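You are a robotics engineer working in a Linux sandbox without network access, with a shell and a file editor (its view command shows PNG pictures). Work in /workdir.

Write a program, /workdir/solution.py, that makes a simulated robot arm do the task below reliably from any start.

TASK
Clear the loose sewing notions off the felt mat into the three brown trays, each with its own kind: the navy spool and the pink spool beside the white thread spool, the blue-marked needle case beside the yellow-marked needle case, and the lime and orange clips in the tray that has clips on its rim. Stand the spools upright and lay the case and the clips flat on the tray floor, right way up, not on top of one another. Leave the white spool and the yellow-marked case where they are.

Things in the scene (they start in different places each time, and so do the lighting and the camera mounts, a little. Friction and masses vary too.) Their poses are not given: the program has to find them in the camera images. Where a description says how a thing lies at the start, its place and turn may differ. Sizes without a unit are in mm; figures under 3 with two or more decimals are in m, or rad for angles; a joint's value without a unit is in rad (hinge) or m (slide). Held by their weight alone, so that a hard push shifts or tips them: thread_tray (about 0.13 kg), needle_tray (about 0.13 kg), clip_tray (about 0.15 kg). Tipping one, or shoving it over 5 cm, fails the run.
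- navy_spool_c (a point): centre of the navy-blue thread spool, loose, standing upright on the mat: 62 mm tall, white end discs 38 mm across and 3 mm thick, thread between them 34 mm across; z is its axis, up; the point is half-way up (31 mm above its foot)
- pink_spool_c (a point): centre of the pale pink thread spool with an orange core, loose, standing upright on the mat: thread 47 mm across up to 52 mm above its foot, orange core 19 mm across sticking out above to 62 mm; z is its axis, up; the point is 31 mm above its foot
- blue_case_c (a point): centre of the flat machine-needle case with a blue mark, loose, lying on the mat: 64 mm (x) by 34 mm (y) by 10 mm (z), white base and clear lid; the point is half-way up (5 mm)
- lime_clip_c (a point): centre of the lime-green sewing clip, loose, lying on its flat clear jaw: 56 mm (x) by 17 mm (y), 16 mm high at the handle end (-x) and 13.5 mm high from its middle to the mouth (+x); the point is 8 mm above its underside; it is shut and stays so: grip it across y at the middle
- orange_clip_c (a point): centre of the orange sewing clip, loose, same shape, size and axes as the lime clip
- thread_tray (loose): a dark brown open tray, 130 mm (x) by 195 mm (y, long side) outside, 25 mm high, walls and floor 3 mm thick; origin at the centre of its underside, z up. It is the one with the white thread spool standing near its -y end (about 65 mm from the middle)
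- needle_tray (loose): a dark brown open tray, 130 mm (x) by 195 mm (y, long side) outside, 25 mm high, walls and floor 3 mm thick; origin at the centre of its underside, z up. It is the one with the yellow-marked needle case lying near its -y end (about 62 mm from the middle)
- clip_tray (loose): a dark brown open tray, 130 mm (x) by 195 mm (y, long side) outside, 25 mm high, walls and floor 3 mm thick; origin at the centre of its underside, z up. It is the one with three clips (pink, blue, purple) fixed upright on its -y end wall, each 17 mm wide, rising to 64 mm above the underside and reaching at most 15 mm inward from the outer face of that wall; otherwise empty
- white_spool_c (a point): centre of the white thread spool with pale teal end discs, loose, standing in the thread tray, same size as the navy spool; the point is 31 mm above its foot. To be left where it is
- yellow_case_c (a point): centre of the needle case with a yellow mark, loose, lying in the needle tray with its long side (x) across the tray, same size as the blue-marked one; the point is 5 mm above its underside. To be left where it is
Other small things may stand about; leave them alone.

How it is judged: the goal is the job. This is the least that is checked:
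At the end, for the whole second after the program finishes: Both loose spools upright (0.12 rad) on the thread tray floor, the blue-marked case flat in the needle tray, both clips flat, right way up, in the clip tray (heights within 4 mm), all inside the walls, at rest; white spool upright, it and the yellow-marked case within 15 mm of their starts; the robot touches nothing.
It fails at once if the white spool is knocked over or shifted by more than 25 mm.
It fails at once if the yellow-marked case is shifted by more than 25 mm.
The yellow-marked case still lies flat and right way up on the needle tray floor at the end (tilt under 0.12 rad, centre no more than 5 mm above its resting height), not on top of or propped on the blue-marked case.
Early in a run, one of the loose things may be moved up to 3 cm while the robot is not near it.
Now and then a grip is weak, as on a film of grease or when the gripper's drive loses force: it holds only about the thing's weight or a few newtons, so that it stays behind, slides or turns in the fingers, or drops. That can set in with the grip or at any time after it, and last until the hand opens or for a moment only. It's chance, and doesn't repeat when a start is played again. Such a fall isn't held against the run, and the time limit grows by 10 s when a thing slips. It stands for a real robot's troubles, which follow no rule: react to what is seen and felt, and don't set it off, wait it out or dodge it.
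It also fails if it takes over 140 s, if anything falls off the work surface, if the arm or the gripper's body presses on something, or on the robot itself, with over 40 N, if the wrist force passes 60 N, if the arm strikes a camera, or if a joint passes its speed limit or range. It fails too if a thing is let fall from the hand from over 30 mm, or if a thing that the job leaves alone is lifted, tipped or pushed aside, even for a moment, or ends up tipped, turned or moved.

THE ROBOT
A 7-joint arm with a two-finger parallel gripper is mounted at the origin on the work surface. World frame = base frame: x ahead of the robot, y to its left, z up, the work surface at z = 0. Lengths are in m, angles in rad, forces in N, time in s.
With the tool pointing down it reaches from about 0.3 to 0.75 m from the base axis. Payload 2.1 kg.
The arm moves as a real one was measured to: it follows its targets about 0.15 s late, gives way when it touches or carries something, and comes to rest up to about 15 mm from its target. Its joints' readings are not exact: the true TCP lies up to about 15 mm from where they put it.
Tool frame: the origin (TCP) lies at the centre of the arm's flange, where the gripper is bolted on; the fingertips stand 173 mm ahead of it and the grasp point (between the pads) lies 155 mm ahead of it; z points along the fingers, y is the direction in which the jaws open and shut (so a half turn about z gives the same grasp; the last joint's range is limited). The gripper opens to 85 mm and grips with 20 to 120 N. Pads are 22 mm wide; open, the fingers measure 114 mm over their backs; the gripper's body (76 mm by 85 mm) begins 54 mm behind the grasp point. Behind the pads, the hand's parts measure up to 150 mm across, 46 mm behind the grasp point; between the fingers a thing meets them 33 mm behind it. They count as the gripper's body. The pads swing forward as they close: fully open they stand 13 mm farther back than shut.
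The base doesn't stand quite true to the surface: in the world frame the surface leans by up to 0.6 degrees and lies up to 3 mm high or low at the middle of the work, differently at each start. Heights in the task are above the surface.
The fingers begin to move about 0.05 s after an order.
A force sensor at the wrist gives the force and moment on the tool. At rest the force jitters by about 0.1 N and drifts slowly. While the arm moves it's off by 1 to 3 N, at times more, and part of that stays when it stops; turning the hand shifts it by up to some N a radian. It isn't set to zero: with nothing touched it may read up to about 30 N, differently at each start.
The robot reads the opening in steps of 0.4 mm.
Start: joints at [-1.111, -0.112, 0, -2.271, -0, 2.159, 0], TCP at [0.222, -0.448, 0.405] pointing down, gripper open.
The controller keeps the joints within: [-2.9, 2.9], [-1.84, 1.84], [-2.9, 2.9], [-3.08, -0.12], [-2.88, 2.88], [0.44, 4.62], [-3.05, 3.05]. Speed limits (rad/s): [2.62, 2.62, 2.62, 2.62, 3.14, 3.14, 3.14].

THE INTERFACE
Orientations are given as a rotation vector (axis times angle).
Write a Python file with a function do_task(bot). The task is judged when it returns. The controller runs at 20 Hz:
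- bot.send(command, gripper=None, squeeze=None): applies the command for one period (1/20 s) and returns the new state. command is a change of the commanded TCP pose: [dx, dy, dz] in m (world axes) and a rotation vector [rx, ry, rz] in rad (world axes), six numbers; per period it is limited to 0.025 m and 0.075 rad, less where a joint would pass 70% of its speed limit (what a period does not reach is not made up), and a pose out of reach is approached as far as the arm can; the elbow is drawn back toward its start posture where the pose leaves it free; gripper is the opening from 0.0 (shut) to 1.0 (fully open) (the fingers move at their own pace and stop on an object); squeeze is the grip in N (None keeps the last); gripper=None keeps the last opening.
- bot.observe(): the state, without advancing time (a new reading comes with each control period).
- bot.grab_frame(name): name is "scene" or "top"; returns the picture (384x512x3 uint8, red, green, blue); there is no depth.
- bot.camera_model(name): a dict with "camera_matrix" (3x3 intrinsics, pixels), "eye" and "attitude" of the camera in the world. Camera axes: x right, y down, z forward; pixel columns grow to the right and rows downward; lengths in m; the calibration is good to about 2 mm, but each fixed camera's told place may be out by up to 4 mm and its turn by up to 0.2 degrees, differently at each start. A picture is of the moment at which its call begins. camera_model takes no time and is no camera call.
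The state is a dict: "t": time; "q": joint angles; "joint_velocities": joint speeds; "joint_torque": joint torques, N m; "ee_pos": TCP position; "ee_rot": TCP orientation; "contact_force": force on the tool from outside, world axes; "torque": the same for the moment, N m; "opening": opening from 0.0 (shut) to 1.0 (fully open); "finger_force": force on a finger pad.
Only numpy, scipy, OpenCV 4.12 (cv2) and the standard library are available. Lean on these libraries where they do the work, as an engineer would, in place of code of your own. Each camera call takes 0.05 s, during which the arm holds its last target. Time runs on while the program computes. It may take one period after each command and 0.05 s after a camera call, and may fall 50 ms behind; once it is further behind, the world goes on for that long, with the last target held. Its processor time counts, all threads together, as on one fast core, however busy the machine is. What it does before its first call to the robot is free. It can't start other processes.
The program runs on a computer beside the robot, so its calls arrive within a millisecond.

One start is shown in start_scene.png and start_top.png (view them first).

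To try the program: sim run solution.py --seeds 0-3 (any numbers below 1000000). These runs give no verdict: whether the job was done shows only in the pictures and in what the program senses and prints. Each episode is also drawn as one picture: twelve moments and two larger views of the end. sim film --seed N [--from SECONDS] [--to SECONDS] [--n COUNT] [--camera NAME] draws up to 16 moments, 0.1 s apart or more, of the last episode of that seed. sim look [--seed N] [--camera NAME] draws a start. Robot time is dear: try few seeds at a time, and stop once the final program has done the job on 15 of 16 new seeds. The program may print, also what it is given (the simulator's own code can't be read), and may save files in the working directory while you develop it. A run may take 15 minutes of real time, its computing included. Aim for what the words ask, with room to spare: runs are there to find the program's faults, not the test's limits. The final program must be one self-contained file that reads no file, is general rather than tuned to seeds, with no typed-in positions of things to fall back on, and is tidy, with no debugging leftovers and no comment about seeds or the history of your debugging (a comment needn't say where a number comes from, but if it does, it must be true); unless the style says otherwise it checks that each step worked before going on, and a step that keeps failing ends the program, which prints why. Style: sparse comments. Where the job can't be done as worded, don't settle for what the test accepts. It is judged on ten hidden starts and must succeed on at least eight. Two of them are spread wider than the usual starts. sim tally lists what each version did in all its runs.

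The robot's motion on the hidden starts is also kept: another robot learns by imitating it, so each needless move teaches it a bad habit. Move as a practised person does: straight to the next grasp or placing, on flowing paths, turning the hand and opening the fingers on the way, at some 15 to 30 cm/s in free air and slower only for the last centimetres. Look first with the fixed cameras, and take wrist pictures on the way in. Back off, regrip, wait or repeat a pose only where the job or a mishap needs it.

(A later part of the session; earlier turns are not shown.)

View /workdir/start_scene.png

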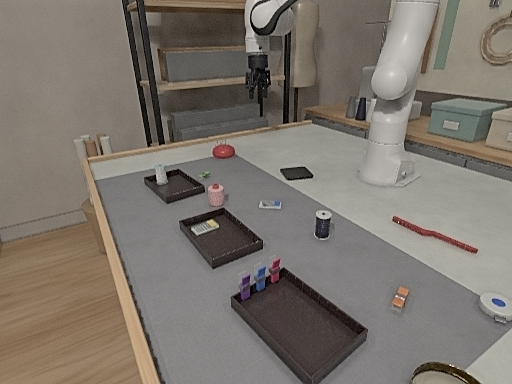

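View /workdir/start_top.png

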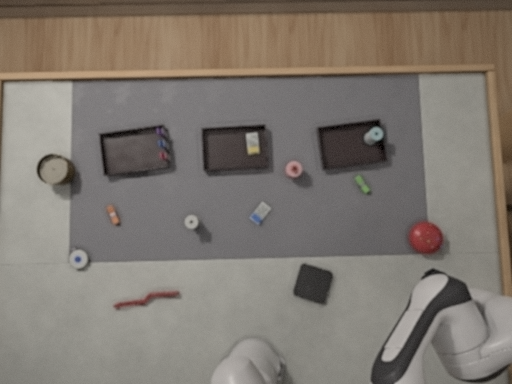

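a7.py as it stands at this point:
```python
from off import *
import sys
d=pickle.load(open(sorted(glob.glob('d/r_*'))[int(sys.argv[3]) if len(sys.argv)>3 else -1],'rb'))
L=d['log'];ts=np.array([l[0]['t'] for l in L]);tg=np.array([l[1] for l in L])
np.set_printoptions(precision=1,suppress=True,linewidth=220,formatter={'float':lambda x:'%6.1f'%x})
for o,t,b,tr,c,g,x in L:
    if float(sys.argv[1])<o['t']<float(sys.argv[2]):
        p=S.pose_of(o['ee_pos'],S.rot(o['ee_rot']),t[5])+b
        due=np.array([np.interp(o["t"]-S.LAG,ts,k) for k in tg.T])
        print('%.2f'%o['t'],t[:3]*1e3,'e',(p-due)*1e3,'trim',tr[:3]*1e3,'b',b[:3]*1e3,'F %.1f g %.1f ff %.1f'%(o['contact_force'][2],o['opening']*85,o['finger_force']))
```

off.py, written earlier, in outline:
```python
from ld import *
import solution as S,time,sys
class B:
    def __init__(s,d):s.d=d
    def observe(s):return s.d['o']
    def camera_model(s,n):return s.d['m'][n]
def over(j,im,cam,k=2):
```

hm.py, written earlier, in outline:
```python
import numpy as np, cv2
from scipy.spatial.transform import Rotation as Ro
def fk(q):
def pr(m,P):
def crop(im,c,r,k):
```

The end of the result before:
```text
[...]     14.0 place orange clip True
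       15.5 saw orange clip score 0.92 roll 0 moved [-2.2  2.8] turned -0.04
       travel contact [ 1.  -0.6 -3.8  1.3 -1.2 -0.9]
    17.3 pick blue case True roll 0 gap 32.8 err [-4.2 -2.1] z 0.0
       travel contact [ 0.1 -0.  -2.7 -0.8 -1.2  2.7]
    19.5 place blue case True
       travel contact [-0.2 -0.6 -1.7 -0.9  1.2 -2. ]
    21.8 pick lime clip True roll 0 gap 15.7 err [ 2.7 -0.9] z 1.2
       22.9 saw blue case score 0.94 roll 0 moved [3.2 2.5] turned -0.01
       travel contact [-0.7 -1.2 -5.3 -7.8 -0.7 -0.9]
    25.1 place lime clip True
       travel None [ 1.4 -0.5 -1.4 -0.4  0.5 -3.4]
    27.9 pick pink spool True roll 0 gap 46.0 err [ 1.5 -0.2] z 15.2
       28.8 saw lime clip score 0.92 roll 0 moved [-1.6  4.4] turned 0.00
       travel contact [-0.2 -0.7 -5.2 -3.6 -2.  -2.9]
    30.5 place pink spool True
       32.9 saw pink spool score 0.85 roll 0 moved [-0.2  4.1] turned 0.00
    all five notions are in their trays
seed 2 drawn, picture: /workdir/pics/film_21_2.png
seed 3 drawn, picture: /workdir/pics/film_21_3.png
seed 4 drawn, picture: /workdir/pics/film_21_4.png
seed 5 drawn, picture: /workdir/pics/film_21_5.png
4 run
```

```bash
cd /workdir; cat > which.py <<'E'
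import glob,pickle
for i,f in enumerate(sorted(glob.glob('d/r_*'))):
    d=pickle.load(open(f,'rb'));print(i,f,round(d['log'][-1][0]['t'],1))
E
python3 which.py; for i in 2 3 4 5; do python3 - <<E
import glob,pickle,subprocess
d=pickle.load(open(sorted(glob.glob('d/r_*'))[$i],'rb'));t=d['log'][-1][0]['t']
if any(10.1<e[0]<10.3 and e[1]=='place' for e in d['ev']): subprocess.run('python3 a7.py 7.5 10.3 $i',shell=True)
if t>40: subprocess.run('python3 a7.py 14.2 15.2 $i',shell=True)
E
done
```

```bash
cd /workdir; sim film --seed 2 --from 9.3 --to 10.4 --n 6 --camera scene; sim tally
```

```text
0 d/r_1799221347789.pkl 49.7
1 d/r_1799221550083.pkl 27.5
2 d/r_1799221974566.pkl 32.9
3 d/r_1799221977450.pkl 30.4
4 d/r_1799222011234.pkl 30.9
5 d/r_1799222041757.pkl 42.2
7.55 [ 573.7 -109.0   -2.3] e [   0.9    0.5    1.6    4.8   -0.8   -0.8] trim [   2.7   -0.6    1.5] b [  -3.5    2.4   -7.3] F -18.7 g 47.0 ff 0.0
7.60 [ 573.7 -109.0   -3.8] e [   0.7    0.7    2.1    4.1   -0.3   -0.2] trim [   2.6   -0.7    1.3] b [  -3.5    2.4   -7.3] F -18.6 g 47.0 ff 0.0
7.65 [ 573.7 -109.0   -5.3] e [   0.5    0.8    2.1    3.5    0.1    0.3] trim [   2.5   -0.8    1.0] b [  -3.5    2.4   -7.3] F -18.9 g 47.0 ff 0.0
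7.70 [ 573.7 -109.0   -6.8] e [   0.2    0.8    1.7    3.0    0.3    0.6] trim [   2.5   -0.8    0.8] b [  -3.6    2.4   -7.3] F -19.3 g 47.0 ff 0.0
7.75 [ 573.7 -109.0   -8.2] e [  -0.0    0.7    1.0    2.7    0.4    0.6] trim [   2.5   -0.9    0.6] b [  -3.6    2.4   -7.3] F -14.3 g 47.0 ff 4.0
7.80 [ 574.1 -107.9    1.2] e [   0.2    0.7    2.2    2.2   -0.5    0.8] trim [   2.5   -1.0    0.4] b [  -3.6    2.4   -7.3] F -5.6 g 47.0 ff 6.7
7.85 [ 574.1 -107.9    1.2] e [   2.2    0.4    1.7    0.6   -5.4    0.9] trim [   2.5   -1.0    0.4] b [  -3.4    2.5   -7.1] F -13.9 g 41.3 ff 2.5
7.90 [ 574.1 -107.9    1.2] e [   3.6   -0.5   -3.7   -2.1   -8.0    1.1] trim [   2.2   -1.0    0.4] b [  -3.3    2.6   -7.0] F -17.6 g 33.9 ff 0.5
7.95 [ 574.1 -107.9    1.2] e [   4.1   -0.6   -3.0   -2.4   -9.3    0.8] trim [   1.8   -0.9    0.4] b [  -3.3    2.6   -6.9] F -16.2 g 26.4 ff 1.4
8.00 [ 574.1 -107.9    1.2] e [   4.4   -0.7   -2.5   -2.6  -10.1    0.7] trim [   1.3   -0.8    0.4] b [  -3.2    2.6   -6.8] F -17.1 g 18.9 ff 0.9
8.05 [ 574.1 -107.9    1.2] e [   4.6   -0.8   -2.1   -2.7  -10.4    0.7] trim [   0.7   -0.8    0.4] b [  -3.2    2.7   -6.8] F -18.8 g 15.7 ff 42.3
8.10 [ 574.1 -107.9    1.2] e [   4.3   -0.8   -2.1   -2.6   -9.8    0.6] trim [   0.2   -0.7    0.4] b [  -3.1    2.7   -6.8] F -18.7 g 15.7 ff 42.3
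8.15 [ 574.1 -107.9    1.2] e [   4.0   -0.7   -2.3   -2.5   -9.0    0.6] trim [  -0.3   -0.6    0.4] b [  -3.1    2.7   -6.8] F -18.1 g 15.7 ff 43.0
8.20 [ 574.1 -107.9    2.1] e [   4.0   -0.7   -2.3   -2.4   -9.0    0.6] trim [  -0.8   -0.5    0.4] b [  -3.1    2.7   -6.8] F -17.9 g 15.7 ff 43.1
8.25 [ 574.1 -107.9    3.6] e [   4.0   -0.7   -2.5   -2.4   -8.9    0.6] trim [  -1.3   -0.4    0.7] b [  -3.1    2.7   -6.8] F -18.5 g 15.7 ff 42.9
8.30 [ 574.1 -107.9    6.3] e [   3.1   -0.6   -3.3   -2.1   -5.3    0.5] trim [  -1.8   -0.3    1.0] b [  -3.1    2.7   -6.8] F -19.9 g 15.7 ff 42.3
8.35 [ 574.1 -107.9   10.6] e [   1.7   -0.5   -3.7   -1.8   -0.4    0.6] trim [  -2.1   -0.3    1.4] b [  -3.1    2.7   -6.8] F -20.3 g 15.7 ff 42.3
8.40 [ 574.1 -107.9   16.6] e [   0.7   -0.6   -3.8   -2.0    3.3    0.6] trim [  -2.4   -0.2    1.9] b [  -3.1    2.7   -6.7] F -20.8 g 15.7 ff 42.3
8.45 [ 574.2 -107.7   24.4] e [   0.1   -0.9   -3.4   -2.7    5.3    0.3] trim [  -2.4   -0.1    2.3] b [  -3.1    2.7   -6.7] F -21.1 g 15.7 ff 42.3
8.50 [ 574.4 -107.2   33.9] e [  -0.1   -1.2   -2.8   -3.1    5.8   -0.3] trim [  -2.4   -0.0    2.7] b [  -3.1    2.7   -6.7] F -20.9 g 15.7 ff 42.3
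8.55 [ 574.8 -106.1   44.6] e [  -0.2   -1.7   -1.9   -3.3    5.3   -1.7] trim [  -2.4    0.1    3.0] b [  -3.0    2.7   -6.7] F -20.8 g 15.7 ff 42.3
8.60 [ 575.5 -104.2   56.0] e [  -0.2   -2.1   -1.1   -3.5    4.6   -2.7] trim [  -2.4    0.3    3.3] b [  -3.0    2.6   -6.7] F -20.9 g 15.7 ff 42.3
8.65 [ 577.5  -99.1   72.7] e [  -0.3   -2.2   -0.5   -3.6    4.0   -0.8] trim [  -2.4    0.6    3.4] b [  -2.9    2.6   -6.8] F -19.7 g 15.7 ff 42.3
8.75 [ 580.5  -91.4   87.4] e [  -1.9   -2.5   -3.4   -4.2    3.1    5.2] trim [  -2.4    0.9    3.5] b [  -2.8    2.6   -6.8] F -19.4 g 15.7 ff 42.3
8.80 [ 583.0  -84.8   95.8] e [  -2.4   -1.2   -0.3   -5.3    2.6    6.6] trim [  -2.3    1.0    3.4] b [  -2.6    2.4   -6.9] F -17.8 g 15.7 ff 42.3
8.85 [ 585.9  -77.2  102.9] e [  -3.0   -0.0    1.1   -6.5    2.9    5.9] trim [  -2.0    1.0    3.2] b [  -2.4    2.3   -6.9] F -18.5 g 15.7 ff 42.3
8.90 [ 589.2  -68.7  108.7] e [  -3.3   -0.1    1.0   -7.4    2.7    5.7] trim [  -1.7    1.0    3.1] b [  -2.3    2.1   -7.0] F -18.4 g 15.7 ff 42.3
8.95 [ 592.9  -59.1  113.4] e [  -3.2   -0.3    1.1   -8.0    2.2    5.2] trim [  -1.3    1.1    3.0] b [  -2.2    2.0   -7.0] F -19.0 g 15.7 ff 42.3
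9.00 [ 597.0  -48.6  116.9] e [  -2.7   -0.7    1.2   -8.1    1.6    4.7] trim [  -0.9    1.1    2.8] b [  -2.1    1.9   -7.0] F -18.4 g 15.7 ff 42.3
9.05 [ 601.3  -37.3  119.4] e [  -2.2   -1.1    1.4   -7.8    0.9    4.2] trim [  -0.6    1.2    2.7] b [  -2.0    1.8   -7.1] F -18.6 g 15.7 ff 42.3
9.10 [ 605.9  -25.6  120.9] e [  -2.1   -1.5    1.9   -7.4    0.4    3.6] trim [  -0.4    1.4    2.5] b [  -2.0    1.7   -7.1] F -18.8 g 15.7 ff 42.3
9.15 [ 610.5  -13.5  121.6] e [  -2.1   -1.8    2.6   -6.6   -0.1    3.0] trim [  -0.1    1.5    2.3] b [  -1.9    1.5   -7.1] F -19.2 g 15.7 ff 42.3
9.20 [ 615.2   -1.4  121.9] e [  -2.0   -1.9    3.0   -5.4   -0.4    2.3] trim [   0.1    1.8    2.0] b [  -1.9    1.4   -7.2] F -20.1 g 15.7 ff 42.3
9.25 [ 622.2   16.9  122.0] e [  -1.8   -1.7    3.0   -4.0   -0.5    1.8] trim [   0.4    2.0    1.6] b [  -1.8    1.3   -7.2] F -19.0 g 15.7 ff 42.3
9.35 [ 629.3   35.2  122.0] e [  -2.8   -4.8    2.1   -0.0   -0.5    5.4] trim [   0.6    2.2    1.3] b [  -1.8    1.2   -7.2] F -18.0 g 15.7 ff 42.3
9.40 [ 634.0   47.4  121.8] e [  -1.6   -1.6    0.7    1.5    0.6    3.2] trim [   0.7    2.2    1.1] b [  -1.8    0.7   -7.6] F -18.5 g 15.7 ff 42.3
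9.45 [ 638.7   59.5  121.4] e [  -0.9   -0.2   -0.6    2.6    1.7   -0.3] trim [   0.8    2.2    1.0] b [  -1.7    0.4   -7.8] F -19.4 g 15.7 ff 42.3
9.50 [ 643.3   71.7  120.3] e [  -0.7   -0.7   -1.4    3.9    2.3   -1.1] trim [   0.9    2.3    1.1] b [  -1.7    0.1   -8.0] F -20.2 g 15.7 ff 42.3
9.55 [ 650.2   89.3  117.0] e [  -0.4   -0.7   -1.6    5.2    2.5   -1.7] trim [   1.0    2.4    1.3] b [  -1.7   -0.1   -8.1] F -20.0 g 15.7 ff 42.3
9.65 [ 656.4  105.4  111.2] e [  -1.5   -3.5    1.0    8.0    1.7    1.8] trim [   1.0    2.5    1.5] b [  -1.6   -0.3   -8.2] F -18.4 g 15.7 ff 42.3
9.70 [ 660.0  114.8  105.9] e [  -0.8    0.4    1.4    8.5    2.4    0.4] trim [   1.0    2.3    1.6] b [  -2.1   -0.1   -8.4] F -18.4 g 15.7 ff 42.3
9.75 [ 663.1  122.9   99.5] e [  -0.4    2.2    1.4    8.4    1.2   -1.1] trim [   1.0    2.0    1.5] b [  -2.3    0.0   -8.5] F -18.7 g 15.7 ff 42.3
9.80 [ 665.8  129.9   91.9] e [  -1.0    2.0    1.9    6.9    2.0   -1.2] trim [   1.1    1.8    1.3] b [  -2.5    0.0   -8.6] F -18.6 g 15.7 ff 42.3
9.85 [ 669.0  138.1   78.0] e [  -2.0    1.5    2.1    4.7    5.1   -1.5] trim [   1.3    1.5    1.1] b [  -2.6    0.0   -8.7] F -18.6 g 15.7 ff 42.2
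9.95 [ 671.0  143.5   61.8] e [  -3.3   -1.3    5.7    1.9    7.6   -0.9] trim [   1.5    1.4    0.9] b [  -2.8   -0.0   -8.7] F -19.2 g 15.7 ff 42.2
10.00 [ 671.8  145.5   50.8] e [  -2.8   -0.6    2.9    0.6    8.7   -2.9] trim [   1.8    1.3    0.7] b [  -2.8   -0.2   -9.0] F -18.3 g 15.7 ff 42.2
10.05 [ 672.3  146.7   35.9] e [  -2.1   -0.7    1.4   -0.1    7.5   -4.1] trim [   2.1    1.3    0.6] b [  -2.9   -0.4   -9.2] F -5.0 g 15.7 ff 44.7
10.10 [ 668.9  142.9   59.6] e [   0.4   -0.5    6.9    0.1    0.1   -3.8] trim [   2.4    1.4    0.5] b [  -3.0   -0.6   -9.3] F -4.4 g 15.7 ff 46.3
10.15 [ 668.9  142.9   59.6] e [   2.6    1.7    4.7    1.6   -6.6   -1.9] trim [   2.0    1.2    0.5] b [  -3.1   -0.7   -9.4] F -19.8 g 21.7 ff 0.0
10.20 [ 668.9  142.9   59.6] e [   3.1    4.4  -16.6    0.9   -6.3   -0.8] trim [   1.4    0.6    0.5] b [  -3.1   -0.7   -9.5] F -22.4 g 28.9 ff 0.0
10.25 [ 668.9  142.9   59.6] e [   3.3    3.5  -16.4    0.2   -6.7   -1.8] trim [   1.0    0.1    0.5] b [  -3.2   -0.8   -9.5] F -20.6 g 31.7 ff 0.0
14.25 [ 513.4  399.7  -11.3] e [   0.4   -0.8    1.8   -6.7   -3.8    1.8] trim [   1.3    3.0    0.7] b [ -10.3   -4.0  -13.3] F 8.0 g 47.0 ff 7.1
14.30 [ 514.1  399.2   -1.3] e [   0.4   -0.8    3.2   -6.0   -2.8    1.5] trim [   1.2    3.1    0.4] b [ -10.3   -4.0  -13.3] F 5.5 g 47.0 ff 5.2
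14.35 [ 514.1  399.2   -1.3] e [   1.2    1.0    2.4    0.5   -3.1    0.4] trim [   1.2    3.2    0.4] b [ -10.2   -3.8  -13.2] F -0.6 g 41.3 ff 2.0
14.40 [ 514.1  399.2   -1.3] e [   1.9    2.6   -3.4    6.3   -2.2   -0.4] trim [   1.1    3.0    0.4] b [ -10.1   -3.8  -13.1] F -3.5 g 33.9 ff 0.4
14.45 [ 514.1  399.2   -1.3] e [   2.8    2.8   -2.8    5.9   -4.3   -0.2] trim [   0.9    2.7    0.4] b [ -10.1   -3.7  -13.0] F -0.9 g 26.4 ff 1.9
14.50 [ 514.1  399.2   -1.3] e [   3.3    2.6   -2.3    4.9   -6.0   -0.1] trim [   0.6    2.3    0.4] b [ -10.0   -3.7  -13.0] F -2.6 g 18.9 ff 0.8
14.55 [ 514.1  399.2   -1.3] e [   3.6    2.6   -1.9    4.4   -7.1   -0.1] trim [   0.1    2.0    0.4] b [ -10.0   -3.7  -13.0] F -4.1 g 15.7 ff 42.1
14.60 [ 514.1  399.2   -1.3] e [   3.5    2.7   -1.9    3.8   -7.1    0.1] trim [  -0.3    1.7    0.4] b [  -9.9   -3.7  -13.0] F -4.5 g 15.7 ff 42.1
14.65 [ 514.1  399.2   -1.3] e [   3.4    2.6   -2.1    3.3   -6.9    0.4] trim [  -0.7    1.4    0.4] b [  -9.9   -3.7  -13.1] F -3.9 g 15.7 ff 42.4
14.70 [ 514.1  399.2   -0.4] e [   3.3    2.6   -2.1    3.3   -6.4    0.7] trim [  -1.1    1.1    0.4] b [  -9.9   -3.7  -13.1] F -3.6 g 15.7 ff 42.6
14.75 [ 514.1  399.2    1.1] e [   3.3    2.6   -2.3    3.9   -5.6    0.9] trim [  -1.5    0.8    0.7] b [  -9.9   -3.7  -13.1] F -4.0 g 15.7 ff 42.4
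14.80 [ 514.1  399.2    3.8] e [   2.6    2.3   -3.0    3.7   -2.9    1.3] trim [  -1.9    0.5    1.0] b [  -9.9   -3.7  -13.1] F -5.1 g 16.4 ff 13.3
14.85 [ 514.1  399.2    8.0] e [   1.5    1.8   -3.6    3.1    1.3    1.9] trim [  -2.2    0.2    1.3] b [  -9.9   -3.7  -13.1] F -5.8 g 16.7 ff 1.9
14.90 [ 514.2  399.1   13.8] e [   0.5    1.3   -3.7    3.0    5.4    2.8] trim [  -2.4   -0.0    1.8] b [  -9.9   -3.7  -13.1] F -6.7 g 16.7 ff 0.5
14.95 [ 514.4  398.9   20.7] e [  -0.1    1.0   -3.4    3.4    8.2    4.0] trim [  -2.5   -0.2    2.2] b [  -9.9   -3.7  -13.1] F -5.7 g 16.7 ff 0.2
15.00 [ 515.0  398.2   27.8] e [  -0.5    0.7   -2.9    3.9    9.8    5.5] trim [  -2.4   -0.3    2.6] b [  -9.8   -3.7  -13.1] F -5.4 g 16.7 ff 0.0
15.05 [ 516.2  396.7   34.1] e [  -0.6    0.5   -2.1    3.8   10.0    7.2] trim [  -2.4   -0.4    3.0] b [  -9.8   -3.7  -13.1] F -5.1 g 13.9 ff 0.0
15.10 [ 518.1  394.4   39.4] e [  -0.5    0.1   -1.1    2.5    8.4    9.2] trim [  -2.3   -0.5    3.2] b [  -9.8   -3.6  -13.1] F -4.7 g 6.1 ff 0.0
15.15 [ 515.1  398.0   29.4] e [  -0.3   -0.2    0.2   -0.4    4.8   11.0] trim [  -2.3   -0.5    3.3] b [  -9.7   -3.6  -13.1] F -5.1 g 0.4 ff 0.0
```

```text
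picture: /workdir/pics/part_0_2.png
version 1, cap.py: 14 runs, on seeds 0-13; peak wrist force 0 N, highest fall 0 mm, largest shift of a thing to be left alone 0 mm
version 2, ex1.py: 1 runs, on seeds 4; peak wrist force 1 N, highest fall 0 mm, largest shift of a thing to be left alone 0 mm
version 3, dev.py: 1 runs, on seeds 0; peak wrist force 22 N, highest fall 0 mm, largest shift of a thing to be left alone 5 mm
version 4, dev.py: 1 runs, on seeds 1; peak wrist force 28 N, highest fall 0 mm, largest shift of a thing to be left alone 0 mm
version 5, dev.py: 4 runs, on seeds 2-5; peak wrist force 24 N, highest fall 12 mm, largest shift of a thing to be left alone 3 mm
The program as it stands hasn't run.
```

View /workdir/pics/part_0_2.png

```bash
cd /workdir; cat > sh.py <<'E'
from off import *
from hm import crop
d=pickle.load(open(sorted(glob.glob('d/r_*'))[int(sys.argv[1])],'rb'));j=S.Job(B(dict(d,o=d['shots'][0][1])))
P=np.array([float(sys.argv[4]),float(sys.argv[5]),.03]);ims=[]
for n,o,im in d['shots']:
    if float(sys.argv[2])<o['t']<float(sys.argv[3]):
        c=(j.cal.top if n=='top' else j.cal.scene()).project(P);i=crop(im,c,55,4);cv2.putText(i,'%.2f'%o['t'],(5,20),0,.7,(255,255,0));ims.append(i)
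ims=ims[:12];ims+=[ims[0]*0]*(-len(ims)%4)
save('z',np.vstack([np.hstack(ims[k:k+4]) for k in range(0,len(ims),4)]))
E
python3 sh.py 4 9.5 16.5 .67 .15
```

View /workdir/pics/z.png

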